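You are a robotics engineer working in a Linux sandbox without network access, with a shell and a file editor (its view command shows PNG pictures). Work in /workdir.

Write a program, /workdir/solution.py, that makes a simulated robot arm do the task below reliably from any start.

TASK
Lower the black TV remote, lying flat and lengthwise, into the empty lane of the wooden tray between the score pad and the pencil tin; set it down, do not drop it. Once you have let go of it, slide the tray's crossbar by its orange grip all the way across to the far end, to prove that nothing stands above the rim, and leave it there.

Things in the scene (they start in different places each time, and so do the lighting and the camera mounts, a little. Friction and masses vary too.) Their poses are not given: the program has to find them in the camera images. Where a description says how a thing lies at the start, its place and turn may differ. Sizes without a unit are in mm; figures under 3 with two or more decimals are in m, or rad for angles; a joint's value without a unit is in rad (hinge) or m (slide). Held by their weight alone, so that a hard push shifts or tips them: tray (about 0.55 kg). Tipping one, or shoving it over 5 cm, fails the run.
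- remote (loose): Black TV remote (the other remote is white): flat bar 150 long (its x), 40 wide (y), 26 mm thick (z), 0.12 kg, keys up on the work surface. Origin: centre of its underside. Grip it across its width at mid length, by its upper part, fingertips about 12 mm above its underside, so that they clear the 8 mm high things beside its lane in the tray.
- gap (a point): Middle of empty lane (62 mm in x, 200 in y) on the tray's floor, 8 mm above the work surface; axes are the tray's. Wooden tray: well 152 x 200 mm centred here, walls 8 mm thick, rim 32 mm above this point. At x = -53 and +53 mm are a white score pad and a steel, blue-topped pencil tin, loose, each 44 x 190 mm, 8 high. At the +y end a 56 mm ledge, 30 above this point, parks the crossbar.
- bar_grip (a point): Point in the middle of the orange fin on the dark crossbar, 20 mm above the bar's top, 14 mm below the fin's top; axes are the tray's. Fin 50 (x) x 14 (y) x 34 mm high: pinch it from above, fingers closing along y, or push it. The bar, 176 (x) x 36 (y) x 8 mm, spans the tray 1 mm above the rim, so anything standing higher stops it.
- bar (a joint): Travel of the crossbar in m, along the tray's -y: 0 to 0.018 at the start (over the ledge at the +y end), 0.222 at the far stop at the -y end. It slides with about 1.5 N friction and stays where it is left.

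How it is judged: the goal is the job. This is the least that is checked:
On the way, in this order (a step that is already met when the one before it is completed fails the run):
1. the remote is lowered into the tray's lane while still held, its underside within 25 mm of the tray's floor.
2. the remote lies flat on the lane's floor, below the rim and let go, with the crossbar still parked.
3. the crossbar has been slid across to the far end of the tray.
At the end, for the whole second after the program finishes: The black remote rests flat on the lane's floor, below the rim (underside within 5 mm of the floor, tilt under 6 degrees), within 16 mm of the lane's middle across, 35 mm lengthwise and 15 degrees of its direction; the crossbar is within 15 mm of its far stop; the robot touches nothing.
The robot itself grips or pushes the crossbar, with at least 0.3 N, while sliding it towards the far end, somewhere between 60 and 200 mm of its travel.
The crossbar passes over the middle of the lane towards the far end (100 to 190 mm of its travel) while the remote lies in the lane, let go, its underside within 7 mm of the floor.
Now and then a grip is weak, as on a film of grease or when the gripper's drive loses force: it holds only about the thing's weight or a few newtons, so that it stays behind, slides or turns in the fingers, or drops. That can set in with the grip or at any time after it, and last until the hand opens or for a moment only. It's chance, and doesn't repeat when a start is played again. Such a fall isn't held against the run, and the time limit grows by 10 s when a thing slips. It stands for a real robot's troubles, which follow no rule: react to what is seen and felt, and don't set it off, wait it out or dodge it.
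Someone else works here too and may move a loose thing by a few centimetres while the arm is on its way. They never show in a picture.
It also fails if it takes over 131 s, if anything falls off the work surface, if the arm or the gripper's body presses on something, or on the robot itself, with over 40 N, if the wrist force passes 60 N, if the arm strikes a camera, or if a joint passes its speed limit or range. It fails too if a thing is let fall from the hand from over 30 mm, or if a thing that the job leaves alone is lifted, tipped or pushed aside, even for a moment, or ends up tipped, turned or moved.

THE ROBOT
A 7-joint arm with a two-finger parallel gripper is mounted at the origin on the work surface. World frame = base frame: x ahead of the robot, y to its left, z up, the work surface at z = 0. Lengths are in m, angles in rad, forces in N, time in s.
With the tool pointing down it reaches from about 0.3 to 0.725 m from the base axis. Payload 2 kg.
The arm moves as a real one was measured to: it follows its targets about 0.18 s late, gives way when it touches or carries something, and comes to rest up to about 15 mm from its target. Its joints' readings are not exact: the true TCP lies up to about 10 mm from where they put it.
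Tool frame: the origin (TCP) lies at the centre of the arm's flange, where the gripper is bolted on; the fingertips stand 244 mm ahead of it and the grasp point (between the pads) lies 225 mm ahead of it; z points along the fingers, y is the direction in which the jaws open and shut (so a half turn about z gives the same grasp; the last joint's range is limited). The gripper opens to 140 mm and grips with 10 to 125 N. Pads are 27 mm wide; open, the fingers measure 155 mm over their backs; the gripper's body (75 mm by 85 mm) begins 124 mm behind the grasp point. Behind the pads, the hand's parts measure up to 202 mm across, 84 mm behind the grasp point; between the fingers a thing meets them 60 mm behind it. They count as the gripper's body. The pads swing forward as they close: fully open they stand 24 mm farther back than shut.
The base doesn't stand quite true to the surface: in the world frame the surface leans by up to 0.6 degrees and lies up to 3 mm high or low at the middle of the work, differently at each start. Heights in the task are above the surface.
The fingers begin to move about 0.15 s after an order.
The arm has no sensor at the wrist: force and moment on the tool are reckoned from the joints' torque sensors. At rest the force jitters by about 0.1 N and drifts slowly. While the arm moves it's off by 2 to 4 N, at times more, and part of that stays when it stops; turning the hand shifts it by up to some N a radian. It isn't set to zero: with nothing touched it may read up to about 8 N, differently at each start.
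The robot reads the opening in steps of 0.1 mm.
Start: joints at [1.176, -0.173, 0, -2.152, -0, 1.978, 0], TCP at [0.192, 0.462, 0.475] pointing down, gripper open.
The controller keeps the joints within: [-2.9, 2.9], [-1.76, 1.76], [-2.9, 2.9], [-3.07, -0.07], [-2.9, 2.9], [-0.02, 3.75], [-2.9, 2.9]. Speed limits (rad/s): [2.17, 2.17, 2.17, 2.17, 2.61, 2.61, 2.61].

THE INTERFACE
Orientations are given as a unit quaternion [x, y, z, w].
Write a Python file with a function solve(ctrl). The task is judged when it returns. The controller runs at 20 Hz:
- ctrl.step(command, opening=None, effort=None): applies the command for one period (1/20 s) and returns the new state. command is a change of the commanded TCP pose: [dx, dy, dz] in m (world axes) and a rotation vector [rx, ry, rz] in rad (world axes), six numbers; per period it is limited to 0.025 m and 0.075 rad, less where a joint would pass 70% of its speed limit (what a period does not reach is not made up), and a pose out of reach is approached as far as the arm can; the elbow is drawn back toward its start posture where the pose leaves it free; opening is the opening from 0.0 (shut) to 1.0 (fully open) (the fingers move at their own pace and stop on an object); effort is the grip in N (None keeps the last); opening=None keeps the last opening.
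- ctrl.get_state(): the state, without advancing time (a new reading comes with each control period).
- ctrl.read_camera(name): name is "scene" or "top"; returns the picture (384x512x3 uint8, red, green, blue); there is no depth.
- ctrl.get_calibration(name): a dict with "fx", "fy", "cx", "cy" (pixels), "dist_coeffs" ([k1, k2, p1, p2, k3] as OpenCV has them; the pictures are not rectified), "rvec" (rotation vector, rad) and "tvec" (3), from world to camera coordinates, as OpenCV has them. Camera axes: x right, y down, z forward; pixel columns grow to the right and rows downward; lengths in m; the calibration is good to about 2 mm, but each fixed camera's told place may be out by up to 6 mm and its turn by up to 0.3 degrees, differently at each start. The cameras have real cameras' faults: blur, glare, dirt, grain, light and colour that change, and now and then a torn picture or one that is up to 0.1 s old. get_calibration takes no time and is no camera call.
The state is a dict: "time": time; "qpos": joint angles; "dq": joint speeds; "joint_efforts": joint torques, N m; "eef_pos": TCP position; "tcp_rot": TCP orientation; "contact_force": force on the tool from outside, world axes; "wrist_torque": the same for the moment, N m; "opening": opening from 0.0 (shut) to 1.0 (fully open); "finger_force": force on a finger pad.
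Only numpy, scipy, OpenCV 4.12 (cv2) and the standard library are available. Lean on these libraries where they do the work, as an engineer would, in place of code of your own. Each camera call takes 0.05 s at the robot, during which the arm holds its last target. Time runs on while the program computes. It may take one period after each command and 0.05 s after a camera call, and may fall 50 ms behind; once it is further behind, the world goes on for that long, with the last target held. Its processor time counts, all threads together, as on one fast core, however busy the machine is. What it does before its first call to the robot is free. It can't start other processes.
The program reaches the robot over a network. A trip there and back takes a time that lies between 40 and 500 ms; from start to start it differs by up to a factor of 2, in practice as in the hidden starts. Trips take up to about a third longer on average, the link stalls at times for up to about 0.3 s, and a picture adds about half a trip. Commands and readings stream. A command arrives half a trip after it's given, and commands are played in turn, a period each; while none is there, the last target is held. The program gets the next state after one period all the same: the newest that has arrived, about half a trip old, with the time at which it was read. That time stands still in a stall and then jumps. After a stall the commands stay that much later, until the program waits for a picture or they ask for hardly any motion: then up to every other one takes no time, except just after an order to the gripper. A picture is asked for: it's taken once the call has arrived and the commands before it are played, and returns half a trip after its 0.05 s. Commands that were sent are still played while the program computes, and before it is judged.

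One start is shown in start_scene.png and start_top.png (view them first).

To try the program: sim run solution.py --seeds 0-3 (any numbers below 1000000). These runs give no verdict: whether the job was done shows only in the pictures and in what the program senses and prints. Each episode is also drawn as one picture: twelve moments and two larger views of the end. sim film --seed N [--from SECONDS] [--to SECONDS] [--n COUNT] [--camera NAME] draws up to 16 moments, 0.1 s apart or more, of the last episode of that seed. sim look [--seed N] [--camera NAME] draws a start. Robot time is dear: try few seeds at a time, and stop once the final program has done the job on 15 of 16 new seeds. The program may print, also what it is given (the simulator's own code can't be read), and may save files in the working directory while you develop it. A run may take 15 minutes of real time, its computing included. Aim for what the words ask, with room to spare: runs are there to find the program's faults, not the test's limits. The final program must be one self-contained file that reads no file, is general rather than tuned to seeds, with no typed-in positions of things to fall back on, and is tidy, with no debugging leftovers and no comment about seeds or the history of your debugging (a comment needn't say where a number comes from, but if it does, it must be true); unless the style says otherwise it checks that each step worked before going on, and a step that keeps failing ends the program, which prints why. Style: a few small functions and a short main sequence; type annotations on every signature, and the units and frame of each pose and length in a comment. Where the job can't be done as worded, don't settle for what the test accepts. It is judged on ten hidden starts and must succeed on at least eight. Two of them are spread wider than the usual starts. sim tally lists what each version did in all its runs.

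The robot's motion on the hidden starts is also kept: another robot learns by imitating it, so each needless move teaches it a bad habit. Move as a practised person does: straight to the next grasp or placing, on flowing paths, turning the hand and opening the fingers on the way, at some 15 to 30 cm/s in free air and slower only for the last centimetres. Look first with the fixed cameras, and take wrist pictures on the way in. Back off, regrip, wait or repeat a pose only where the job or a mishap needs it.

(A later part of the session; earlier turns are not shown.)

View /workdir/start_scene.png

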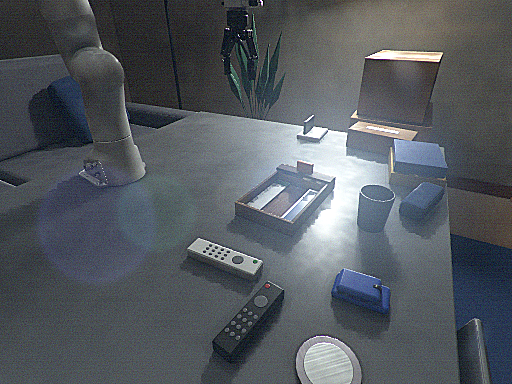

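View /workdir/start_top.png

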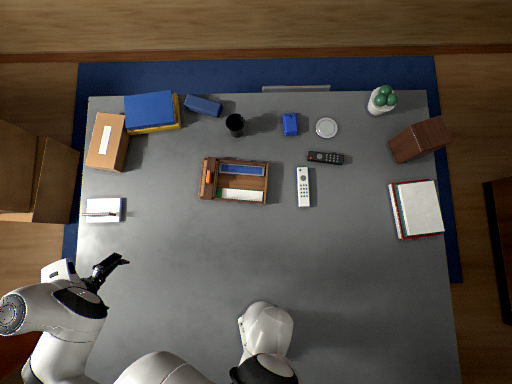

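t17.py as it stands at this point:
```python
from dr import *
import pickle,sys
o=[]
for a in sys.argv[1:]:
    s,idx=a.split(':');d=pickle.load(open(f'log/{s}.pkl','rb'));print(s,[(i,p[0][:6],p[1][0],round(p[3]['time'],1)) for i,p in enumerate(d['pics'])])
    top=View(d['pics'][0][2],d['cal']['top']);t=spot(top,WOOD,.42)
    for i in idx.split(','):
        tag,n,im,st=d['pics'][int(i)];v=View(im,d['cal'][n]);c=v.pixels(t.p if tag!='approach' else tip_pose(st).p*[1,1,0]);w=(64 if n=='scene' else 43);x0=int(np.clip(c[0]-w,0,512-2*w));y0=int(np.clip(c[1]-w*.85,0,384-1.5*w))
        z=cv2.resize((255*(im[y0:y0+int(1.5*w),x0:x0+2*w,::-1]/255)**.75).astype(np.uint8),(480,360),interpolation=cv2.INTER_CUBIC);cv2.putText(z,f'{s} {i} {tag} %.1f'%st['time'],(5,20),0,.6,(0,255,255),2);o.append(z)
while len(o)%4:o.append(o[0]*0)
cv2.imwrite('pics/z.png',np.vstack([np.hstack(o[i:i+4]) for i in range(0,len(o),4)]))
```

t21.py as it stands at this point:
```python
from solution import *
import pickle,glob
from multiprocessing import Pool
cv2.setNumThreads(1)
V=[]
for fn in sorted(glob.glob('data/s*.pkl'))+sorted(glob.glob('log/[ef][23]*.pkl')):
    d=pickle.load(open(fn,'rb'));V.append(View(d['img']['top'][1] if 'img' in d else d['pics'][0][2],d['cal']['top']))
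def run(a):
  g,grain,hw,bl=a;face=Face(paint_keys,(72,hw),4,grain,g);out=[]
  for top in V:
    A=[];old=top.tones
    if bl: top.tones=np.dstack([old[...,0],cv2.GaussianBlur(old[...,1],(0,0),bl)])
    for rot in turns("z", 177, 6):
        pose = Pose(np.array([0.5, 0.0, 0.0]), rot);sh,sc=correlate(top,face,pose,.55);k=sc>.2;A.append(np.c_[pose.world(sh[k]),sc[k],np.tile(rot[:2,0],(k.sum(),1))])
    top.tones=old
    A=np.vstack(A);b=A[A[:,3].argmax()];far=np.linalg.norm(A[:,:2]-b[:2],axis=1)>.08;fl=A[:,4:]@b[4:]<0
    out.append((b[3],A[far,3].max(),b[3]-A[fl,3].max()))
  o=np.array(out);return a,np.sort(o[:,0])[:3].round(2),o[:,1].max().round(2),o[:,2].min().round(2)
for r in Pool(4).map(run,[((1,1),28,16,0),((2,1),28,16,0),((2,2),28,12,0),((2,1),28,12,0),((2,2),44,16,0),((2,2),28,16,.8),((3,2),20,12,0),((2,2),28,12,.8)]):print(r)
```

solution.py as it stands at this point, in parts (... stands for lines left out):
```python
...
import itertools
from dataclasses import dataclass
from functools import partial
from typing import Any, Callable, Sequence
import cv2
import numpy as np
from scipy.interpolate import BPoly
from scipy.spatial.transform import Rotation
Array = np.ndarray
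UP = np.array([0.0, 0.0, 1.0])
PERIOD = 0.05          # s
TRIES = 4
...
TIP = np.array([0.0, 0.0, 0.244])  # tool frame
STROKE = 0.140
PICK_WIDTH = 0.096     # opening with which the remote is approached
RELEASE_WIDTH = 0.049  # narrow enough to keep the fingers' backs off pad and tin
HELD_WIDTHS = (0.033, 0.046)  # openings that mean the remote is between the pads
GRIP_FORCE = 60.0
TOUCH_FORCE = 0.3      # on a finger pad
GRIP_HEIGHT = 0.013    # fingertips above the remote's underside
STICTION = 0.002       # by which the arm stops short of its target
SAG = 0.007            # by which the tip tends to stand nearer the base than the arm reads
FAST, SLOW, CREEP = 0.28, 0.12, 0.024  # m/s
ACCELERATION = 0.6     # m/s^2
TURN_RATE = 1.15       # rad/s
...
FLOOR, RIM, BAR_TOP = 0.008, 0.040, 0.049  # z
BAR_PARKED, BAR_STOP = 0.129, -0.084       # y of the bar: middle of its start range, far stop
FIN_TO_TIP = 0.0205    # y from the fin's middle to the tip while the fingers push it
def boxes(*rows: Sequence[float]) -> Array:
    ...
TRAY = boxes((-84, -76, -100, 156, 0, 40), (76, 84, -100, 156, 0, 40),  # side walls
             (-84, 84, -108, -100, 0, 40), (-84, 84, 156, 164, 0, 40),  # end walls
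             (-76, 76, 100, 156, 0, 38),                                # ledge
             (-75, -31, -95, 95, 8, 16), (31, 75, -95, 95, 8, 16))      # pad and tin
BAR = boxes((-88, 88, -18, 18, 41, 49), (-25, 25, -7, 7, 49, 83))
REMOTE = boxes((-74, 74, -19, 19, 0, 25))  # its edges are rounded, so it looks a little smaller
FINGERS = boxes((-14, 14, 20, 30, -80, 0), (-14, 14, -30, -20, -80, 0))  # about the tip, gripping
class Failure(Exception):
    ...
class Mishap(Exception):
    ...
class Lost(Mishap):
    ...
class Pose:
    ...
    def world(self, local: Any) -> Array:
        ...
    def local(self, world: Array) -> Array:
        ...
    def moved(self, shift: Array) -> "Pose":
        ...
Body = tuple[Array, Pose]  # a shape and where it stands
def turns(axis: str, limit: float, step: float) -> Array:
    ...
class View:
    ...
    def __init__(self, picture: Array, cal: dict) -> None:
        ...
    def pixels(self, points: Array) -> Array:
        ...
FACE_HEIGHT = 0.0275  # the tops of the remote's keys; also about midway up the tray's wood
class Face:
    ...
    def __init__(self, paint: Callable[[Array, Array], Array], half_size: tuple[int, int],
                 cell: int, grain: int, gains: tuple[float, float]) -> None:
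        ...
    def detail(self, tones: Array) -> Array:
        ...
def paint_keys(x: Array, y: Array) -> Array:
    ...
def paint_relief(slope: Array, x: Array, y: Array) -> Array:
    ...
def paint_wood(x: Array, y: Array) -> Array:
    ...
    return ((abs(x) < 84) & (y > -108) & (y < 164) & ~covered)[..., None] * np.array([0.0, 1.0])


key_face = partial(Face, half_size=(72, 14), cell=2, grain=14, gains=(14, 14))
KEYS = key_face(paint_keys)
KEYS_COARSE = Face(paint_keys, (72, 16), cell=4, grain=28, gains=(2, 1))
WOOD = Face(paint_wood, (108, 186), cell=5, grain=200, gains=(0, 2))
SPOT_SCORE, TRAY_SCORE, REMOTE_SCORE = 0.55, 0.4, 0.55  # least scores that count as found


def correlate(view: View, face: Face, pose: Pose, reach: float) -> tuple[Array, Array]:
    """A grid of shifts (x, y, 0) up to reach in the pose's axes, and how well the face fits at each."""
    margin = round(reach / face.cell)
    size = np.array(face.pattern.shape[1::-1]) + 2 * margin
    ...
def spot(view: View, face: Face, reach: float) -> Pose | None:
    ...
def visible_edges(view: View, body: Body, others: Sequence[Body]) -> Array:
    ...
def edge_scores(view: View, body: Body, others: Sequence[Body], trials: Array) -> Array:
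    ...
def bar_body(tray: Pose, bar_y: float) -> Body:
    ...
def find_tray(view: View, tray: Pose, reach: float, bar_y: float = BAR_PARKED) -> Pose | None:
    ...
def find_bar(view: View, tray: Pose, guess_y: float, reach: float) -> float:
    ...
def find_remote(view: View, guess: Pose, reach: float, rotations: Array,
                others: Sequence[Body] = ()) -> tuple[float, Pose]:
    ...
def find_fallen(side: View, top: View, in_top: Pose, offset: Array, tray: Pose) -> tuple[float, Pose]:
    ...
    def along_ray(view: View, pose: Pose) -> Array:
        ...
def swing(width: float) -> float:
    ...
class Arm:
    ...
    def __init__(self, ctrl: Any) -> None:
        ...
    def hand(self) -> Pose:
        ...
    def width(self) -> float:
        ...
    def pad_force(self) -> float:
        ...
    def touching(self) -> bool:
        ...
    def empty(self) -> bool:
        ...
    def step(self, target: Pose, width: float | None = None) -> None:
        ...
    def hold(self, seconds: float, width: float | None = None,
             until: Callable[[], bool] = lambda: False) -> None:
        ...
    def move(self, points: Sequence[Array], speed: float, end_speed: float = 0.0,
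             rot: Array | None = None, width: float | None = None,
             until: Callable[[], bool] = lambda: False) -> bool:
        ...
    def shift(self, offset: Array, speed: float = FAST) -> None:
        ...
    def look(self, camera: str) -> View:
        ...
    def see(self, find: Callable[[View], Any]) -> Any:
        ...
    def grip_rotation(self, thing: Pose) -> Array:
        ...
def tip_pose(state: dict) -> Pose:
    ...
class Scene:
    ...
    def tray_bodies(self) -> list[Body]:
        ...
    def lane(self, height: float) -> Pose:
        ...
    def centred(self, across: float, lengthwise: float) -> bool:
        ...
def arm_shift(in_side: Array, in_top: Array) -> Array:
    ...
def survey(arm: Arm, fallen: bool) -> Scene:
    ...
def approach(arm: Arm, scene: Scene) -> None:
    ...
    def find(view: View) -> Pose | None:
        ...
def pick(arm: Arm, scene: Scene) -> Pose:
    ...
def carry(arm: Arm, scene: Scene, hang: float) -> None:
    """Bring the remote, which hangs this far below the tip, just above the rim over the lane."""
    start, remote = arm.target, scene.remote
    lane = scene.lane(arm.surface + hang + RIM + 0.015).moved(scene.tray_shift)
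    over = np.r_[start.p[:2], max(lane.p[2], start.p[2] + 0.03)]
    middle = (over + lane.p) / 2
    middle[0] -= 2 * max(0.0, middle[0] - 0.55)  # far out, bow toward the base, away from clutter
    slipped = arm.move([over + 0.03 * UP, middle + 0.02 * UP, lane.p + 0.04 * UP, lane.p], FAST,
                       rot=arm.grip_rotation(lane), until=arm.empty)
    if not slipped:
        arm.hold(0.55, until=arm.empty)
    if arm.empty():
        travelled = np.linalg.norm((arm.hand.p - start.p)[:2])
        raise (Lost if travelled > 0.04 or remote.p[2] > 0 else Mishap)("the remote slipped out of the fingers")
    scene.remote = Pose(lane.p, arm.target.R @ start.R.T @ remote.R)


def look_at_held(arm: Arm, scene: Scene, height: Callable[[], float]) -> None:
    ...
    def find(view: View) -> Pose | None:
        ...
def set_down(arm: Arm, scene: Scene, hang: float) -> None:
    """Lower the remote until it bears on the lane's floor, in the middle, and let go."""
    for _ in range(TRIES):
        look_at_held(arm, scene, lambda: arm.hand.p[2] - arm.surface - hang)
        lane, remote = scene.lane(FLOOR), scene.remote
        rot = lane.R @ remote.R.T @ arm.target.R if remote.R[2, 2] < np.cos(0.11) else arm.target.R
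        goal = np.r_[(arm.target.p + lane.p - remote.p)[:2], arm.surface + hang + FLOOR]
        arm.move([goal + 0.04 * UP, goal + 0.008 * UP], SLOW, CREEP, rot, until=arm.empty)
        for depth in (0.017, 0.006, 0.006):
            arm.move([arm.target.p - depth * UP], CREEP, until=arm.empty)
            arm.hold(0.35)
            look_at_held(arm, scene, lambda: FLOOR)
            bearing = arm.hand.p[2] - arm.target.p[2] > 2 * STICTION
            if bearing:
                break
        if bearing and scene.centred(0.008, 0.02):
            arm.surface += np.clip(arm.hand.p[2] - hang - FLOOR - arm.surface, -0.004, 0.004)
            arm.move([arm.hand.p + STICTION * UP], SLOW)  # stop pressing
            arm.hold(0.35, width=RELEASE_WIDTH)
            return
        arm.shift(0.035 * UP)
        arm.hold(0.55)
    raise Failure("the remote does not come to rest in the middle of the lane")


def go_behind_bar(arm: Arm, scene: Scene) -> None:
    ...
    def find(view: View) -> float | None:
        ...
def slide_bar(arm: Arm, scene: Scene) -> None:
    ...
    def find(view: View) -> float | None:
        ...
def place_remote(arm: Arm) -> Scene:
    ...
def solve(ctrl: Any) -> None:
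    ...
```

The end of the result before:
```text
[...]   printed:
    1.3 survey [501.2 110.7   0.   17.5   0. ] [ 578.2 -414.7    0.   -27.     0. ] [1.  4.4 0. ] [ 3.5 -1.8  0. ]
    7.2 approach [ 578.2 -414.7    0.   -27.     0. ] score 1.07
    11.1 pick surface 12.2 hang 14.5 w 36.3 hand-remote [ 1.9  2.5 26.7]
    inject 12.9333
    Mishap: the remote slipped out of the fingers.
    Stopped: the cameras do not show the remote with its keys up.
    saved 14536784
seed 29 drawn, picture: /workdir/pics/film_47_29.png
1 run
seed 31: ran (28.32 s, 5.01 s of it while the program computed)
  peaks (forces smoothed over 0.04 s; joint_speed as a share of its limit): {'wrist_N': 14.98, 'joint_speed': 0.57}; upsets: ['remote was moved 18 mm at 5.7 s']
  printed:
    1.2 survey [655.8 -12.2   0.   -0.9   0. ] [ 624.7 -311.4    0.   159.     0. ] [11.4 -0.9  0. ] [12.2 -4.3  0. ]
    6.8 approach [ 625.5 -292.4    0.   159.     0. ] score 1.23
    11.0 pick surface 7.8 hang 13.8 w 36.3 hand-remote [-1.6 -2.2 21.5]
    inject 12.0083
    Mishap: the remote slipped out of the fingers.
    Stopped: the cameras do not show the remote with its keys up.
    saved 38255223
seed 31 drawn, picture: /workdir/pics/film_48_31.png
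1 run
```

```bash
cd /workdir; python3 t17.py g29:3,4 g31:3,4; python3 - <<'E'
import solution as S
from solution import *
import pickle
S.SPOT_SCORE=0
for s in('g29','g31'):
  d=pickle.load(open(f'log/{s}.pkl','rb'));top=View(d['pics'][3][2],d['cal']['top'])
  for face,reach in((KEYS_COARSE,.55),(WOOD,.42)):
    p=spot(top,face,reach);print(s,p.p,correlate(top,face,p,.005)[1].max())
E
```

View /workdir/pics/z.png

```text
g29 [(0, 'survey', 't', 0.6), (1, 'survey', 's', 1.3), (2, 'approa', 's', 7.2), (3, 'survey', 't', 19.0), (4, 'survey', 's', 19.7), (5, 'survey', 't', 21.6), (6, 'survey', 's', 22.5), (7, 'survey', 't', 24.3), (8, 'survey', 's', 25.0), (9, 'survey', 't', 26.8), (10, 'survey', 's', 27.7)]
g31 [(0, 'survey', 't', 0.5), (1, 'survey', 's', 1.2), (2, 'approa', 's', 6.8), (3, 'survey', 't', 18.6), (4, 'survey', 's', 19.2), (5, 'survey', 't', 20.8), (6, 'survey', 's', 21.5), (7, 'survey', 't', 23.1), (8, 'survey', 's', 23.7), (9, 'survey', 't', 25.2), (10, 'survey', 's', 25.8)]
g29 [0.50096095 0.05823295 0.        ] 0.53673923
g29 [0.48955433 0.11625785 0.        ] 0.70818865
g31 [0.7981102  0.18896113 0.        ] 0.41965157
g31 [ 0.66425051 -0.01862173  0.        ] 0.74810296
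```

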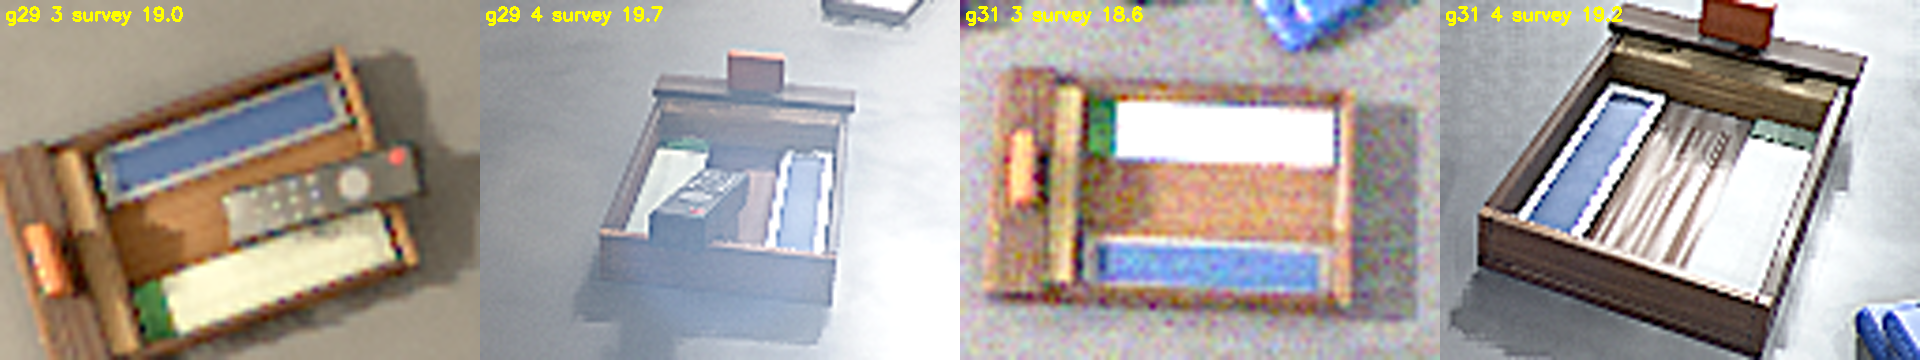

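View /workdir/pics/film_48_31.png

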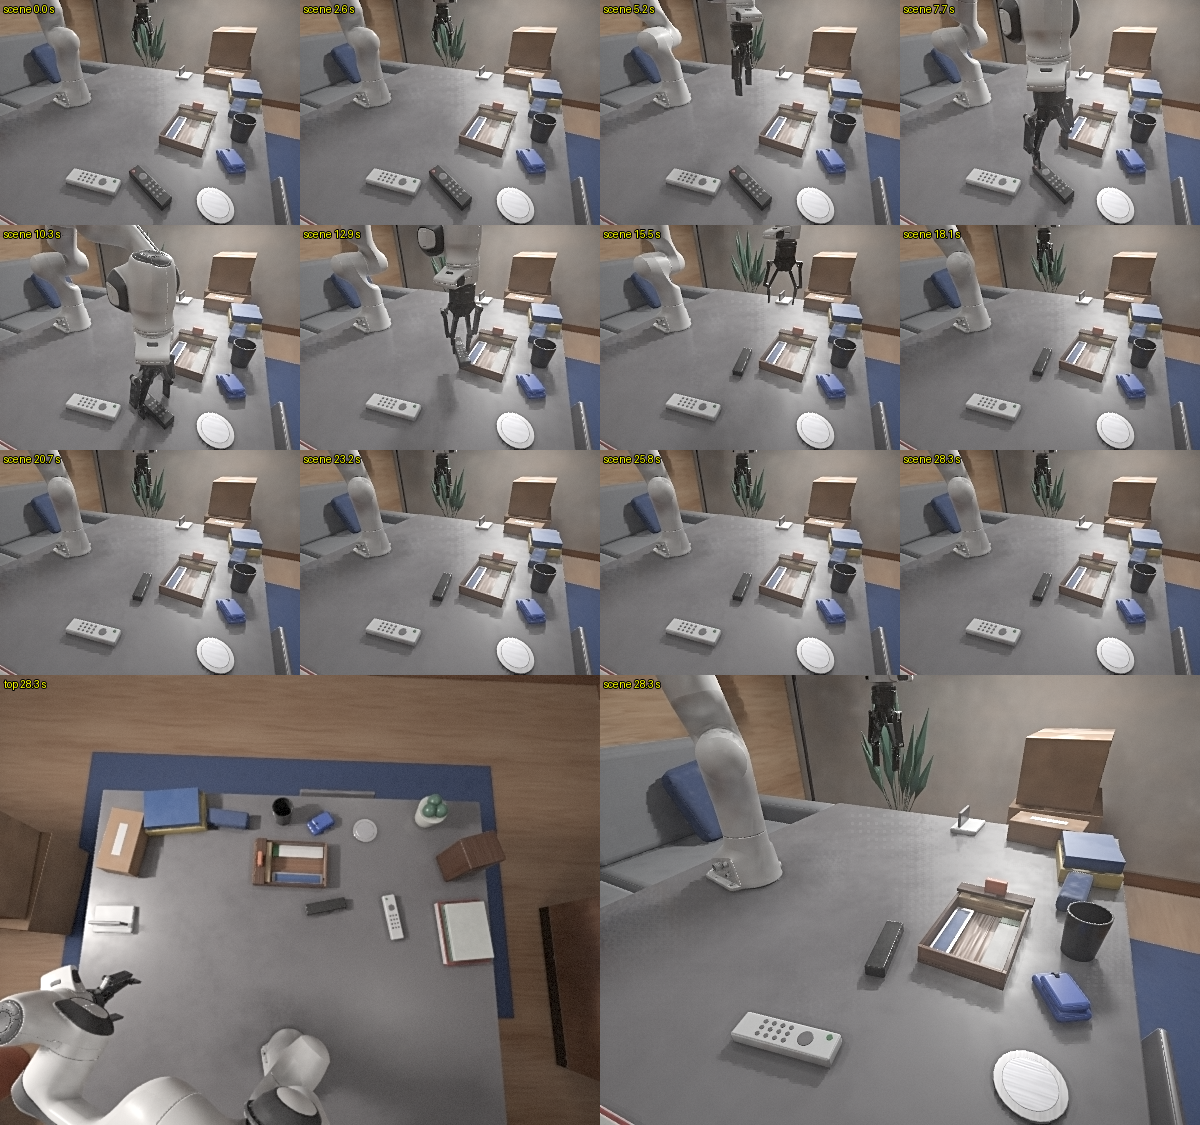

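```bash
cd /workdir; sed -i 's/= 0.55, 0.4, 0.55 /= 0.5, 0.4, 0.55 /' solution.py; cat > t22.py <<'E'
from solution import *
import pickle,glob
np.set_printoptions(suppress=True,linewidth=220,precision=0)
D=[]
for fn in sorted(glob.glob('data/s*.pkl'))+sorted(glob.glob('log/[ef][23]*.pkl'))+['log/g31.pkl']:
    d=pickle.load(open(fn,'rb'));top=View(d['img']['top'][1] if 'img' in d else d['pics'][0][2],d['cal']['top'])
    t=spot(top,WOOD,.42);r=spot(top,KEYS_COARSE,.55)
    g=np.stack(np.meshgrid(np.arange(.62,.87,.004),np.arange(-.15,.25,.004),.09),-1)[:,:,0]
    im=cv2.remap(top.colours.max(2),top.pixels(g).astype(np.float32),None,1);k=cv2.getStructuringElement(2,(17,17)).astype(np.float32)
    sc=cv2.filter2D(im,-1,k/k.sum());c=g[np.unravel_index(sc.argmin(),sc.shape)]
    D.append((r,t,c))
print(np.array([c[:2] for _,_,c in D]).T*1e3)
print(np.array([[np.linalg.norm((c-r.p)[:2]),np.linalg.norm((c-t.p)[:2])] for r,t,c in D]).T*1e3)
def clear(r,t,c,k,raise_=0):
    a=np.arctan2(r.R[1,0],r.R[0,0]);b=np.arctan2(t.R[1,1],t.R[0,1]);da=(b-a+np.pi/2)%np.pi-np.pi/2
    s=r.p+[0,0,0];e=t.p+[0,0,.055];o=np.r_[s[:2],e[2]];m=(o+e)/2;m[0]-=k*max(0,m[0]-.55)
    P=BPoly(np.array([s,o+.03*UP,m+.02*UP,e+.04*UP,e])[:,None],[0,1])(np.linspace(0,1,60));L=np.r_[0,np.cumsum(np.linalg.norm(np.diff(P,axis=0),axis=1))]
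    f=np.clip((L/L[-1]-.1)/.9,0,1);y=a+da*f*f*(3-2*f);v=(c-P)[:,:2];lx=v[:,0]*np.cos(y)+v[:,1]*np.sin(y);ly=-v[:,0]*np.sin(y)+v[:,1]*np.cos(y)
    dist=np.hypot((abs(lx)-.075).clip(0),(abs(ly)-.02).clip(0))-.04
    return dist.min(),min(dist[0],dist[-1])
print(np.array([[clear(*x,k)[0] for k in(0,1,2)] for x in D]).T*1e3)
rng=np.random.default_rng(0);R=[]
for i in range(4000):
    r,t,c=[D[rng.integers(len(D))][j] for j in range(3)];r=Pose(r.p+np.r_[rng.uniform(-.025,.025,2),0],Rotation.from_euler('z',rng.uniform(0,6.3)).as_matrix())
    l=t.local(c)
    if np.hypot(max(abs(l[0])-.088,0),max(abs(l[1]-.028)-.136,0))<.055 or np.linalg.norm((c-r.p)[:2])<.13 or np.linalg.norm(r.p-t.p)<.2: continue
    R.append([clear(r,t,c,k)[0] for k in(0,1,2)])
R=np.array(R);print(len(R),(R<.01).mean(0)*1000,'per mille')
E
python3 t22.py
```

```text
[[868. 820. 804. 784. 796. 792. 844. 832. 788. 836. 868. 868. 792. 812. 796. 816. 792. 740. 836. 816. 864. 832. 868. 820. 852. 780. 848. 820. 816. 868.]
 [ 18.  58.  38.  34. -10.  62.  58.  58.  50.  38.  82.  42.  42.  50.  78.  82.  58. -14.  78.  34.  26.  22.  90.  14.  54.  78.  54.  70.  86.  46.]]
[[374. 462. 365. 267. 578. 411. 457. 525. 504. 502. 438. 556. 321. 481. 250. 344. 381. 138. 609. 438. 440. 362. 577. 355. 418. 257. 589. 540. 635. 428.]
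 [342. 297. 254. 313. 438. 169. 177. 346. 260. 306. 422. 310. 334. 236. 315. 255. 304. 241. 321. 168. 293. 210. 272. 209. 381. 202. 322. 334. 370. 212.]]
[[268. 237. 159. 184. 271.  99. 107. 244. 182. 246. 293. 250. 182. 169. 121. 166. 225.  63. 223. 102. 216. 150. 209. 149. 302.  84. 237. 250. 289. 140.]
 [268. 237. 159. 184. 271.  99. 107. 244. 182. 246. 293. 250. 182. 169. 123. 170. 225.  70. 223. 106. 216. 150. 209. 149. 302. 102. 237. 250. 289. 140.]
 [268. 237. 159. 184. 271.  99. 107. 244. 182. 246. 293. 250. 182. 169. 125. 175. 225.  70. 223. 106. 216. 150. 209. 149. 302. 119. 237. 250. 289. 140.]]
3546 [0. 0. 0.] per mille
```

```bash
cd /workdir; python3 - <<'E'
t=open('/workdir/solution.py').read()
def rep(a,b):
    global t
    assert t.count(a)==1,a
    t=t.replace(a,b)
rep('''    middle = (over + lane.p) / 2
    middle[0] -= 2 * max(0.0, middle[0] - 0.55)  # far out, bow toward the base, away from clutter
    slipped = arm.move([over + 0.03 * UP, middle + 0.02 * UP, lane.p + 0.04 * UP, lane.p], FAST,
                       rot=arm.grip_rotation(lane), until=arm.empty)
    if not slipped:
        arm.hold(0.55, until=arm.empty)
''','''    points = [over + 0.03 * UP, (over + lane.p) / 2 + 0.02 * UP, lane.p + 0.04 * UP, lane.p]
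    if not arm.move(points, FAST, rot=arm.grip_rotation(lane), until=arm.empty):
        arm.hold(SETTLE, until=arm.empty)
''')
rep("        arm.hold(0.55)\n","        arm.hold(SETTLE)\n")
rep("TRIES = 4\n","SETTLE = 0.55          # s until the arm has caught up with a target that has stopped\nTRIES = 4\n")
open('/workdir/solution.py','w').write(t)
E
cat solution.py; awk 'length>110{print FILENAME": "FNR" "length}' solution.py
```

```text
"""Set the black remote down in the tray's lane, then slide the crossbar across.

Lengths are in m, angles in rad and forces in N, unless a comment says mm.
Poses are in the world frame. The cameras and the arm each place things some mm
off, so what has to be exact is measured relatively: the remote against the tray
in one picture, and the height of the work surface by touch.
"""
import itertools
from dataclasses import dataclass
from functools import partial
from typing import Any, Callable, Sequence

import cv2
import numpy as np
from scipy.interpolate import BPoly
from scipy.spatial.transform import Rotation

Array = np.ndarray
UP = np.array([0.0, 0.0, 1.0])
PERIOD = 0.05          # s
SETTLE = 0.55          # s until the arm has caught up with a target that has stopped
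TRIES = 4

# The hand. Its "tip" is the point on the tool axis where the shut fingertips stand.
TIP = np.array([0.0, 0.0, 0.244])  # tool frame
STROKE = 0.140
PICK_WIDTH = 0.096     # opening with which the remote is approached
RELEASE_WIDTH = 0.049  # narrow enough to keep the fingers' backs off pad and tin
HELD_WIDTHS = (0.033, 0.046)  # openings that mean the remote is between the pads
GRIP_FORCE = 60.0
TOUCH_FORCE = 0.3      # on a finger pad
GRIP_HEIGHT = 0.013    # fingertips above the remote's underside
STICTION = 0.002       # by which the arm stops short of its target
SAG = 0.007            # by which the tip tends to stand nearer the base than the arm reads

FAST, SLOW, CREEP = 0.28, 0.12, 0.024  # m/s
ACCELERATION = 0.6     # m/s^2
TURN_RATE = 1.15       # rad/s

# Tray frame: the axes of the task, origin on the work surface under the lane's middle.
FLOOR, RIM, BAR_TOP = 0.008, 0.040, 0.049  # z
BAR_PARKED, BAR_STOP = 0.129, -0.084       # y of the bar: middle of its start range, far stop
FIN_TO_TIP = 0.0205    # y from the fin's middle to the tip while the fingers push it


def boxes(*rows: Sequence[float]) -> Array:
    """A shape made of boxes, each given as (x0, x1, y0, y1, z0, z1), mm in the thing's frame."""
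    return np.reshape(rows, (-1, 3, 2)) / 1000


TRAY = boxes((-84, -76, -100, 156, 0, 40), (76, 84, -100, 156, 0, 40),  # side walls
             (-84, 84, -108, -100, 0, 40), (-84, 84, 156, 164, 0, 40),  # end walls
             (-76, 76, 100, 156, 0, 38),                                # ledge
             (-75, -31, -95, 95, 8, 16), (31, 75, -95, 95, 8, 16))      # pad and tin
BAR = boxes((-88, 88, -18, 18, 41, 49), (-25, 25, -7, 7, 49, 83))
REMOTE = boxes((-74, 74, -19, 19, 0, 25))  # its edges are rounded, so it looks a little smaller
FINGERS = boxes((-14, 14, 20, 30, -80, 0), (-14, 14, -30, -20, -80, 0))  # about the tip, gripping


class Failure(Exception):
    """A step has failed for good."""


class Mishap(Exception):
    """The remote has to be picked up again, near where it was last known."""


class Lost(Mishap):
    """The remote has to be looked for with both cameras before it is picked up again."""


@dataclass(frozen=True)
class Pose:
    """A thing's origin p (m) and rotation matrix R, in the world frame."""
    p: Array
    R: Array

    def world(self, local: Any) -> Array:
        return np.asarray(local) @ self.R.T + self.p

    def local(self, world: Array) -> Array:
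        return (world - self.p) @ self.R

    def moved(self, shift: Array) -> "Pose":
        return Pose(self.p + shift, self.R)


Body = tuple[Array, Pose]  # a shape and where it stands


def turns(axis: str, limit: float, step: float) -> Array:
    """Rotation matrices about one axis, from -limit to +limit degrees."""
    angles = np.arange(-limit, limit + step / 2, step)
    return Rotation.from_euler(axis, angles[:, None], degrees=True).as_matrix()


# ---------------------------------------------------------------- seeing

class View:
    """One undistorted picture in log colours, with its camera's geometry."""

    def __init__(self, picture: Array, cal: dict) -> None:
        k = np.array([[cal["fx"], 0, cal["cx"]], [0, cal["fy"], cal["cy"]], [0, 0, 1]])
        rot = cv2.Rodrigues(np.asarray(cal["rvec"]))[0]
        self.projection = k @ np.c_[rot, cal["tvec"]]
        self.eye = -rot.T @ cal["tvec"]  # the camera's place, world frame
        maps = cv2.initUndistortRectifyMap(k, np.asarray(cal["dist_coeffs"]), None, k,
                                           picture.shape[1::-1], cv2.CV_32FC1)
        log = np.log(cv2.remap(picture, *maps, cv2.INTER_CUBIC).astype(np.float32) + 25)
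        self.colours = cv2.GaussianBlur(log, (0, 0), 0.7)
        self.tones = cv2.transform(log, np.array([[1 / 3, 1 / 3, 1 / 3], [1, -0.5, -0.5]]))

    def pixels(self, points: Array) -> Array:
        """Where world points appear in the picture."""
        h = points @ self.projection[:, :3].T + self.projection[:, 3]
        return h[..., :2] / h[..., 2:]


FACE_HEIGHT = 0.0275  # the tops of the remote's keys; also about midway up the tray's wood


class Face:
    """The pattern FACE_HEIGHT above a thing's origin, as brightness and redness, in cells of `cell` mm.

    Shading broader than `grain` mm is ignored. High gains make faint marks count like strong ones.
    """

    def __init__(self, paint: Callable[[Array, Array], Array], half_size: tuple[int, int],
                 cell: int, grain: int, gains: tuple[float, float]) -> None:
        self.cell = cell / 1000
        self.window, self.gains = (grain // cell | 1,) * 2, np.diag(gains).astype(float)
        axes = [np.arange(-2 * (h // cell) * cell, 2 * (h // cell) * cell + 1) / 2 for h in half_size]
        fine = cv2.GaussianBlur(paint(*np.meshgrid(*axes)), (0, 0), 2.5 + cell / 2)
        self.pattern = self.detail(fine[::2 * cell, ::2 * cell].astype(np.float32))

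    def detail(self, tones: Array) -> Array:
        return np.tanh(cv2.transform(tones - cv2.blur(tones, self.window), self.gains))


def paint_keys(x: Array, y: Array) -> Array:
    """The remote's twelve keys, dial and red key at (x, y), mm in its own frame."""
    spots = [(kx, ky, 3.8, (0.6, 0)) for kx in (-48, -33, -18, -3) for ky in (-11, 0, 11)]
    spots += [(27, 0, 12, (0.5, 0)), (61, 10, 4.5, (0.3, 0.8))]
    return sum((np.hypot(x - sx, y - sy) < r)[..., None] * np.array(tone) for sx, sy, r, tone in spots)


def paint_relief(slope: Array, x: Array, y: Array) -> Array:
    """The shaded flanks of the 2 mm high keys, seen from a camera at (slope, 1) in the remote's axes."""
    tops = paint_keys(x, y)
    flanks = (paint_keys(x - 2 * slope[0], y - 2 * slope[1])[..., 0] > 0) & (tops[..., 0] == 0)
    return np.dstack([-0.6 * flanks, tops[..., 1]])


def paint_wood(x: Array, y: Array) -> Array:
    """The tray's bare wood at (x, y), mm in its own frame."""
    covered = (abs(abs(x) - 53) < 22) & (abs(y) < 95)
    return ((abs(x) < 84) & (y > -108) & (y < 164) & ~covered)[..., None] * np.array([0.0, 1.0])


key_face = partial(Face, half_size=(72, 14), cell=2, grain=14, gains=(14, 14))
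KEYS = key_face(paint_keys)
KEYS_COARSE = Face(paint_keys, (72, 16), cell=4, grain=28, gains=(2, 1))
WOOD = Face(paint_wood, (108, 186), cell=5, grain=200, gains=(0, 2))
SPOT_SCORE, TRAY_SCORE, REMOTE_SCORE = 0.5, 0.4, 0.55  # least scores that count as found


def correlate(view: View, face: Face, pose: Pose, reach: float) -> tuple[Array, Array]:
    """A grid of shifts (x, y, 0) up to reach in the pose's axes, and how well the face fits at each."""
    margin = round(reach / face.cell)
    size = np.array(face.pattern.shape[1::-1]) + 2 * margin
    corner = pose.world(np.r_[(1 - size) / 2 * face.cell, FACE_HEIGHT])
    warp = view.projection @ np.vstack([np.c_[pose.R[:, :2] * face.cell, corner], UP])
    patch = cv2.warpPerspective(view.tones, warp, size.tolist(), borderMode=cv2.BORDER_REPLICATE,
                                flags=cv2.INTER_LINEAR | cv2.WARP_INVERSE_MAP)
    axis = np.arange(-margin, margin + 1) * face.cell
    return (np.stack(np.meshgrid(axis, axis, 0), -1).reshape(-1, 3),
            cv2.matchTemplate(face.detail(patch), face.pattern, cv2.TM_CCOEFF_NORMED).ravel())


def spot(view: View, face: Face, reach: float) -> Pose | None:
    """Search for a face in any turn, within reach of the middle of the arm's range."""
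    best, least = None, SPOT_SCORE
    for rot in turns("z", 177, 6):
        pose = Pose(np.array([0.5, 0.0, 0.0]), rot)
        shifts, scores = correlate(view, face, pose, reach)
        if scores.max() > least:
            best, least = Pose(pose.world(shifts[scores.argmax()]), rot), scores.max()
    return best


def visible_edges(view: View, body: Body, others: Sequence[Body]) -> Array:
    """A body's edges in 20 mm pieces of five world points, less those that it or others hide."""
    pieces = []
    for box, axis in itertools.product(body[0], range(3)):
        (start, end), side, other = np.roll(box, -axis, 0)
        count = 5 * max(1, round((end - start) / 0.02))
        along = start + (np.arange(count) + 0.5) / count * (end - start)
        pieces.append(np.roll(np.stack(np.meshgrid(side, other, along), -1), axis + 1, -1).reshape(-1, 5, 3))
    edges = body[1].world(np.concatenate(pieces))
    for shape, pose in (body, *others):
        points = pose.local(edges)[:, :, None, :, None]
        crossings = (shape + [3e-4, -3e-4] - points) / (pose.local(view.eye)[:, None] - points)
        edges = edges[~(crossings.max(4).min(3) > crossings.min(4).max(3).clip(0)).any((1, 2))]
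    return edges


def edge_scores(view: View, body: Body, others: Sequence[Body], trials: Array) -> Array:
    """The contrast along a body's edges after each trial move (own x, own y, yaw)."""
    pose, edges = body[1], visible_edges(view, body, others)
    if not len(edges):
        return np.zeros(len(trials))
    pixels, middles = view.pixels(edges), edges[:, 2]
    runs = pixels[:, -1] - pixels[:, 0]
    lengths = np.linalg.norm(runs, axis=1, keepdims=True)
    normals = runs[:, ::-1] * [1, -1] / lengths
    # Quarter pixels by which each trial moves each piece across itself.
    rates = [np.sum((view.pixels(middles + 1e-3 * way) - pixels[:, 2]) * normals, 1) / 1e-3
             for way in (pose.R[:, 0], pose.R[:, 1], np.cross(UP, middles - pose.p))]
    moves = np.rint(4 * trials @ rates).astype(int)
    half = abs(moves).max() + 3
    probes = pixels[:, None] + np.arange(-half, half + 1)[:, None, None] / 4 * normals[:, None, None]
    colours = cv2.remap(view.colours, probes.reshape(len(edges), -1, 2).astype(np.float32), None,
                        cv2.INTER_LINEAR, borderMode=cv2.BORDER_REPLICATE)
    profiles = cv2.blur(colours.reshape(len(edges), -1, 5, 3).mean(2), (3, 1))
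    contrast = np.linalg.norm(np.gradient(profiles, 0.25, axis=1), axis=2)
    merit = np.sqrt(contrast + 0.01) * lengths / lengths.sum()
    return merit[np.arange(len(edges)), moves + half].sum(1)


def bar_body(tray: Pose, bar_y: float) -> Body:
    return BAR, Pose(tray.world([0, bar_y, 0]), tray.R)


def find_tray(view: View, tray: Pose, reach: float, bar_y: float = BAR_PARKED) -> Pose | None:
    """The tray as this camera places it, within reach of a guess; bar_y is in the tray frame."""
    for span, count in ((reach, round(reach / 0.0015)), (0.002, 4)):
        axis = np.linspace(-span, span, 2 * count + 1)
        trials = np.stack(np.meshgrid(axis, axis, 3 * np.linspace(-span, span, 13)), -1).reshape(-1, 3)
        scores = edge_scores(view, (TRAY, tray), [bar_body(tray, bar_y)], trials)
        x, y, yaw = trials[scores.argmax()]
        tray = Pose(tray.world([x, y, 0]), Rotation.from_rotvec(yaw * UP).as_matrix() @ tray.R)
    return tray if scores.max() > TRAY_SCORE else None


def find_bar(view: View, tray: Pose, guess_y: float, reach: float) -> float:
    """The bar's y in the tray frame."""
    trials = np.arange(-reach, reach, 0.0005)[:, None] * [0, 1, 0]
    return guess_y + trials[edge_scores(view, bar_body(tray, guess_y), [], trials).argmax(), 1]


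def find_remote(view: View, guess: Pose, reach: float, rotations: Array,
                others: Sequence[Body] = ()) -> tuple[float, Pose]:
    """Score and pose of the remote near a guess, turned by one of the rotations in its own axes.

    Glare pales the keys and shade hides the outline, so keys, their relief and outline all count.
    """
    eye = guess.local(view.eye)
    relief = key_face(partial(paint_relief, eye / eye[2]))
    found = []
    for turn in rotations:
        pose = Pose(guess.p, guess.R @ turn)
        shifts, scores = correlate(view, KEYS, pose, reach)
        scores += correlate(view, relief, pose, reach)[1] + edge_scores(view, (REMOTE, pose), others, shifts)
        doubt = 0.6 * Rotation.from_matrix(turn).magnitude()
        found.append((scores.max() - doubt, Pose(pose.world(shifts[scores.argmax()]), pose.R)))
    return max(found, key=lambda item: item[0])


def find_fallen(side: View, top: View, in_top: Pose, offset: Array, tray: Pose) -> tuple[float, Pose]:
    """Score and pose, in the side view, of a remote that may lie aslant and on top of something.

    It is where the two cameras' rays meet; offset leads from the top camera's placing to the side's.
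    """
    def along_ray(view: View, pose: Pose) -> Array:
        ray = view.eye - pose.p - FACE_HEIGHT * UP
        return ray / ray[2]

    guess, down = in_top.moved(offset), along_ray(top, in_top)
    slants = (turns("z", 3, 3)[:, None] @ turns("y", 20, 5)).reshape(-1, 3, 3)
    score, remote = max((find_remote(side, guess.moved(z * down), 0.02, slants, [(TRAY, tray)])
                         for z in (0.005, 0.02, 0.035)), key=lambda item: item[0])
    ray = along_ray(side, remote)
    height = remote.p[2] + np.linalg.lstsq(np.c_[ray, -down], guess.p - remote.p, rcond=None)[0][0]
    ground = FLOOR if np.all(abs(tray.local(remote.p)[:2]) < (0.076, 0.1)) else 0.0
    return score, remote.moved(ray * ((ground if height < ground + 0.006 else height) - remote.p[2]))


# ---------------------------------------------------------------- moving

def swing(width: float) -> float:
    """How far the fingertips stand behind the tip at this opening."""
    return 0.024 * (width / STROKE) ** 2.4


class Arm:
    """Streams the tip's target pose (world frame) and keeps the readings."""

    def __init__(self, ctrl: Any) -> None:
        self.ctrl = ctrl
        self.states = [ctrl.get_state()]
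        self.target = self.hand
        self.speed = 0.0
        self.surface: float | None = None  # z that the arm reads at the work surface, once felt

    @property
    def hand(self) -> Pose:
        return tip_pose(self.states[-1])

    @property
    def width(self) -> float:
        return self.states[-1]["opening"] * STROKE

    @property
    def pad_force(self) -> float:
        return self.states[-1]["finger_force"]

    def touching(self) -> bool:
        return self.pad_force > TOUCH_FORCE

    def empty(self) -> bool:
        return self.width < HELD_WIDTHS[0]

    def step(self, target: Pose, width: float | None = None) -> None:
        shift = target.world(-TIP) - self.target.world(-TIP)
        turn = Rotation.from_matrix(target.R @ self.target.R.T).as_rotvec()
        opening = None if width is None else width / STROKE
        self.states.append(self.ctrl.step(np.r_[shift, turn], opening, GRIP_FORCE))
        self.target = target

    def hold(self, seconds: float, width: float | None = None,
             until: Callable[[], bool] = lambda: False) -> None:
        self.speed = 0.0
        for _ in range(round(seconds / PERIOD)):
            self.step(self.target, width)
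            width = None
            if until():
                return

    def move(self, points: Sequence[Array], speed: float, end_speed: float = 0.0,
             rot: Array | None = None, width: float | None = None,
             until: Callable[[], bool] = lambda: False) -> bool:
        """Follow the Bezier curve with these control points; True if `until` cut it short.

        The hand turns to rot on the way, and the fingers go to width after a quarter of it.
        """
        start = self.target
        curve = BPoly(np.array([start.p, *points])[:, None], [0, 1])
        knots = np.linspace(0, 1, 100)
        arc = np.r_[0, np.cumsum(np.linalg.norm(np.diff(curve(knots), axis=0), axis=1))]
        turn = Rotation.from_matrix(np.eye(3) if rot is None else rot @ start.R.T).as_rotvec()
        speed = min(speed, 0.6 * TURN_RATE * arc[-1] / (np.linalg.norm(turn) + 1e-9))
        done = 0.0
        while done < arc[-1]:
            braking = np.sqrt(end_speed ** 2 + 1.4 * ACCELERATION * (arc[-1] - done))
            self.speed = min(speed, braking, self.speed + ACCELERATION * PERIOD)
            done = min(done + self.speed * PERIOD, arc[-1])
            share = np.clip((done / arc[-1] - 0.1) / 0.9, 0, 1)
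            turned = Rotation.from_rotvec(turn * share ** 2 * (3 - 2 * share)).as_matrix()
            self.step(Pose(curve(np.interp(done, arc, knots)), turned @ start.R),
                      width if done > arc[-1] / 4 else None)
            if until():
                self.speed = 0.0
                return True
        self.speed = min(self.speed, end_speed)
        return False

    def shift(self, offset: Array, speed: float = FAST) -> None:
        self.move([self.target.p + offset], speed)

    def look(self, camera: str) -> View:
        picture = self.ctrl.read_camera(camera)
        self.states.append(self.ctrl.get_state())
        self.speed = 0.0
        return View(picture, self.ctrl.get_calibration(camera))

    def see(self, find: Callable[[View], Any]) -> Any:
        """What `find` makes of a scene picture, or of a second one if it finds nothing; else None."""
        found = find(self.look("scene"))
        return find(self.look("scene")) if found is None else found

    def grip_rotation(self, thing: Pose) -> Array:
        """The tool's rotation with its x along the thing's x: the nearer one the wrist allows."""
        outward = thing.p / np.linalg.norm(thing.p)
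        options = [thing.R * [1, -1, -1], thing.R * [-1, 1, -1]]
        allowed = [rot for rot in options if rot[:, 0] @ outward > np.cos(2.4)]
        return max(allowed, key=lambda rot: rot[:, 0] @ self.target.R[:, 0])


def tip_pose(state: dict) -> Pose:
    rot = Rotation.from_quat(state["tcp_rot"]).as_matrix()
    return Pose(state["eef_pos"] + rot @ TIP, rot)


# ---------------------------------------------------------------- the job

@dataclass
class Scene:
    """Tray and remote as the scene camera places them, with z counted from the work surface.

    The shifts (m, world axes) lead from there to where the arm should meet them.
    """
    tray: Pose
    remote: Pose
    tray_shift: Array
    remote_shift: Array
    eye: Array  # the scene camera's place
    clarity: float  # the remote's score in that camera; 0 if the top camera alone has placed it
    bar_y: float = BAR_PARKED  # tray frame

    def tray_bodies(self) -> list[Body]:
        return [(TRAY, self.tray), bar_body(self.tray, self.bar_y)]

    def lane(self, height: float) -> Pose:
        """The remote's pose along the lane's middle at this height, the way round that it is now."""
        along = self.tray.R[:, 1] * np.copysign(1, self.tray.R[:, 1] @ self.remote.R[:, 0])
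        return Pose(self.tray.world(height * UP), np.c_[along, np.cross(UP, along), UP])

    def centred(self, across: float, lengthwise: float) -> bool:
        """Whether the remote is within these distances of the lane's middle."""
        return bool(np.all(abs(self.tray.local(self.remote.p)[:2]) < (across, lengthwise)))


def arm_shift(in_side: Array, in_top: Array) -> Array:
    """From where the scene camera places a thing to where the arm likely reads it."""
    return ((in_top - in_side) / 2 + SAG * in_top / np.linalg.norm(in_top)) * [1, 1, 0]


def survey(arm: Arm, fallen: bool) -> Scene:
    """Find tray and remote with both cameras."""
    for _ in range(TRIES):
        top, side = arm.look("top"), arm.look("scene")
        tray_top, remote_top = spot(top, WOOD, 0.42), spot(top, KEYS_COARSE, 0.55)
        tray = tray_top and find_tray(side, tray_top, 0.025)
        if tray and remote_top:
            break
    else:
        raise Failure("the cameras do not show the " + ("remote with its keys up" if tray else "tray"))
    offset = tray.p - tray_top.p
    if fallen:
        score, remote = find_fallen(side, top, remote_top, offset, tray)
    else:
        score, remote = find_remote(side, remote_top, 0.026, turns("z", 7.5, 1.5))
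    if score < REMOTE_SCORE:
        score, remote = 0.0, remote_top.moved(offset)
    remote_shift = arm_shift(remote.p, remote.p - offset if fallen else remote_top.p)
    return Scene(tray, remote, arm_shift(tray.p, tray_top.p), remote_shift, side.eye, score)


def approach(arm: Arm, scene: Scene) -> None:
    """Stop just short of the remote, out of the camera's line of sight, and see if it has been moved."""
    def find(view: View) -> Pose | None:
        score, remote = find_remote(view, scene.remote, 0.06, turns("z", 24, 2), scene.tray_bodies())
        return remote if score > 0.6 * scene.clarity else None

    away = (scene.remote.p - scene.eye) * [1, 1, 0]
    hover = scene.remote.p + scene.remote_shift + 0.04 * away / np.linalg.norm(away) + 0.085 * UP
    start = np.r_[arm.target.p[:2], max(arm.target.p[2], hover[2] + 0.03)]
    arch = 0.15 * np.linalg.norm(hover - start) * UP
    arm.move([start, hover + 0.3 * (start - hover) * [1, 1, 0] + arch, hover], FAST,
             rot=arm.grip_rotation(scene.remote), width=PICK_WIDTH)
    if scene.clarity:
        arm.hold(0.15)
        remote = arm.see(find)
        if not remote:
            raise Lost("the remote is no longer where it was")
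        scene.remote = remote


def pick(arm: Arm, scene: Scene) -> Pose:
    """Grip the remote; returns the hand's pose at that moment."""
    remote = scene.remote.moved(scene.remote_shift)
    rot = arm.grip_rotation(remote)
    if arm.surface is None:
        # Cameras and joints leave the height too uncertain for this grip: feel for the surface.
        arm.move([remote.p + z * UP for z in (0.085, 0.07, 0.007)], SLOW, CREEP, rot, until=arm.touching)
        touched = arm.touching() or arm.move([remote.p - 0.06 * UP], CREEP, until=arm.touching)
        surface = arm.hand.p[2] + swing(PICK_WIDTH)
        if not touched or abs(surface) > 0.019:
            raise Mishap("the fingertips did not come down on the work surface")
        arm.surface = surface
        arm.move([remote.p + (surface + GRIP_HEIGHT + STICTION) * UP], 0.15)
    else:
        grip = remote.world(GRIP_HEIGHT * UP) + arm.surface * UP
        arm.move([grip + z * remote.R[:, 2] for z in (0.07, 0.06, 0)], SLOW, rot=rot, until=arm.touching)
    arm.hold(0.2)
    arm.hold(1.8, width=0.0, until=lambda: arm.pad_force > GRIP_FORCE / 2 or arm.empty())
    if arm.empty() or arm.width > HELD_WIDTHS[1] or arm.pad_force < GRIP_FORCE / 2:
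        raise Mishap("the fingers have no firm hold of the remote")
    return arm.hand


def carry(arm: Arm, scene: Scene, hang: float) -> None:
    """Bring the remote, which hangs this far below the tip, just above the rim over the lane."""
    start, remote = arm.target, scene.remote
    lane = scene.lane(arm.surface + hang + RIM + 0.015).moved(scene.tray_shift)
    over = np.r_[start.p[:2], max(lane.p[2], start.p[2] + 0.03)]
    points = [over + 0.03 * UP, (over + lane.p) / 2 + 0.02 * UP, lane.p + 0.04 * UP, lane.p]
    if not arm.move(points, FAST, rot=arm.grip_rotation(lane), until=arm.empty):
        arm.hold(SETTLE, until=arm.empty)
    if arm.empty():
        travelled = np.linalg.norm((arm.hand.p - start.p)[:2])
        raise (Lost if travelled > 0.04 or remote.p[2] > 0 else Mishap)("the remote slipped out of the fingers")
    scene.remote = Pose(lane.p, arm.target.R @ start.R.T @ remote.R)


def look_at_held(arm: Arm, scene: Scene, height: Callable[[], float]) -> None:
    """Place tray and held remote from one picture; the remote may have swivelled between the pads."""
    def find(view: View) -> Pose | None:
        tray = find_tray(view, scene.tray, 0.008)
        if not tray:
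            return None
        scene.tray, hand = tray, arm.hand.moved(-scene.tray_shift - arm.surface * UP)
        guess = Pose(np.r_[hand.p[:2], height()], hand.R * np.sign(np.diag(hand.R.T @ scene.remote.R)))
        others = [(FINGERS, hand), *scene.tray_bodies()]
        return find_remote(view, guess, 0.03, turns("y", 20, 4), others)[1]

    remote = arm.see(find)
    if arm.empty():
        raise Lost("the remote slipped out of the fingers")
    if not remote:
        raise Failure("the camera does not show the tray")
    scene.remote = remote


def set_down(arm: Arm, scene: Scene, hang: float) -> None:
    """Lower the remote until it bears on the lane's floor, in the middle, and let go."""
    for _ in range(TRIES):
        look_at_held(arm, scene, lambda: arm.hand.p[2] - arm.surface - hang)
        lane, remote = scene.lane(FLOOR), scene.remote
        rot = lane.R @ remote.R.T @ arm.target.R if remote.R[2, 2] < np.cos(0.11) else arm.target.R
        goal = np.r_[(arm.target.p + lane.p - remote.p)[:2], arm.surface + hang + FLOOR]
        arm.move([goal + 0.04 * UP, goal + 0.008 * UP], SLOW, CREEP, rot, until=arm.empty)
        for depth in (0.017, 0.006, 0.006):
            arm.move([arm.target.p - depth * UP], CREEP, until=arm.empty)
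            arm.hold(0.35)
            look_at_held(arm, scene, lambda: FLOOR)
            bearing = arm.hand.p[2] - arm.target.p[2] > 2 * STICTION
            if bearing:
                break
        if bearing and scene.centred(0.008, 0.02):
            arm.surface += np.clip(arm.hand.p[2] - hang - FLOOR - arm.surface, -0.004, 0.004)
            arm.move([arm.hand.p + STICTION * UP], SLOW)  # stop pressing
            arm.hold(0.35, width=RELEASE_WIDTH)
            return
        arm.shift(0.035 * UP)
        arm.hold(SETTLE)
    raise Failure("the remote does not come to rest in the middle of the lane")


def go_behind_bar(arm: Arm, scene: Scene) -> None:
    """Hop over the fin with the fingers shut, and check that the remote lies in the lane."""
    def find(view: View) -> float | None:
        scene.tray = find_tray(view, scene.tray, 0.012) or scene.tray
        score, scene.remote = find_remote(view, scene.lane(FLOOR), 0.036, turns("z", 8, 2), scene.tray_bodies())
        in_lane = score > REMOTE_SCORE and scene.centred(0.013, 0.028)
        return find_bar(view, scene.tray, BAR_PARKED, 0.01) if in_lane else None

    behind = scene.tray.world([0, BAR_PARKED + FIN_TO_TIP + 0.026, arm.surface + BAR_TOP + 0.012])
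    behind += scene.tray_shift
    apex = arm.surface + 0.145
    arm.move([np.r_[arm.target.p[:2], apex], np.r_[behind[:2], apex], behind], FAST,
             rot=arm.grip_rotation(scene.lane(FLOOR)), width=0.0)
    bar_y = arm.see(find)
    if bar_y is None:
        raise Lost("the remote does not lie flat in the lane")
    scene.bar_y = bar_y


def slide_bar(arm: Arm, scene: Scene) -> None:
    """Push the fin to the far stop. The fingertips lean on the bar, so that the tray stays put."""
    def find(view: View) -> float | None:
        tray = find_tray(view, scene.tray, 0.025, BAR_STOP)
        return tray and find_bar(view, tray, BAR_STOP + 0.015, 0.025)

    ahead, start, first = -scene.tray.R[:, 1], arm.target.p, len(arm.states)
    leaning = np.r_[start[:2], arm.surface + BAR_TOP - 0.007]
    arm.move([start + 0.035 * ahead], 0.06, 0.06)
    arm.move([start + 0.045 * ahead, leaning + 0.05 * ahead, leaning + 0.07 * ahead], 0.09, 0.09)
    arm.move([leaning + 0.19 * ahead], SLOW, SLOW)
    touches = [tip_pose(state).p for state in arm.states[first:] if state["finger_force"] > TOUCH_FORCE]
    if not touches:
        raise Failure("the fingers did not meet the crossbar's grip")
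    left = (touches[0] - arm.target.p) @ ahead + scene.bar_y - BAR_STOP
    for _ in range(TRIES):
        arm.shift((left + 0.007) * ahead, SLOW)  # the arm's give takes up the extra
        end = arm.target.p
        arm.shift(0.07 * UP - 0.02 * ahead)
        bar_y = arm.see(find)
        if bar_y is None:
            raise Failure("the camera does not show the tray")
        if bar_y - BAR_STOP < 0.008:
            return
        arm.move([end - 0.008 * ahead], SLOW)
        left = bar_y - BAR_STOP + 0.008
    raise Failure("the crossbar does not reach the far stop")


def place_remote(arm: Arm) -> Scene:
    """Get the remote into the lane and the hand behind the bar, picking it up again after a mishap."""
    home = arm.target
    scene = survey(arm, fallen=False)
    for _ in range(TRIES):
        try:
            approach(arm, scene)
            hang = pick(arm, scene).p[2] - arm.surface - scene.remote.p[2]
            carry(arm, scene, hang)
            set_down(arm, scene, hang)
            go_behind_bar(arm, scene)
            return scene
        except Mishap as mishap:
            print(f"Mishap: {mishap}.")
            arm.hold(0.35, width=PICK_WIDTH)
            if isinstance(mishap, Lost) or not scene.clarity:  # get out of the top camera's way
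                arm.move([np.r_[arm.target.p[:2], home.p[2]], home.p], FAST, rot=home.R)
                scene = survey(arm, fallen=True)
    raise Failure(f"the remote is not in the lane after {TRIES} tries")


def solve(ctrl: Any) -> None:
    arm = Arm(ctrl)
    try:
        scene = place_remote(arm)
        slide_bar(arm, scene)
        print("Done: the remote lies in the lane and the crossbar is at the far end.")
    except Failure as failure:
        print(f"Stopped: {failure}.")
solution.py: 502 112
solution.py: 554 112
```

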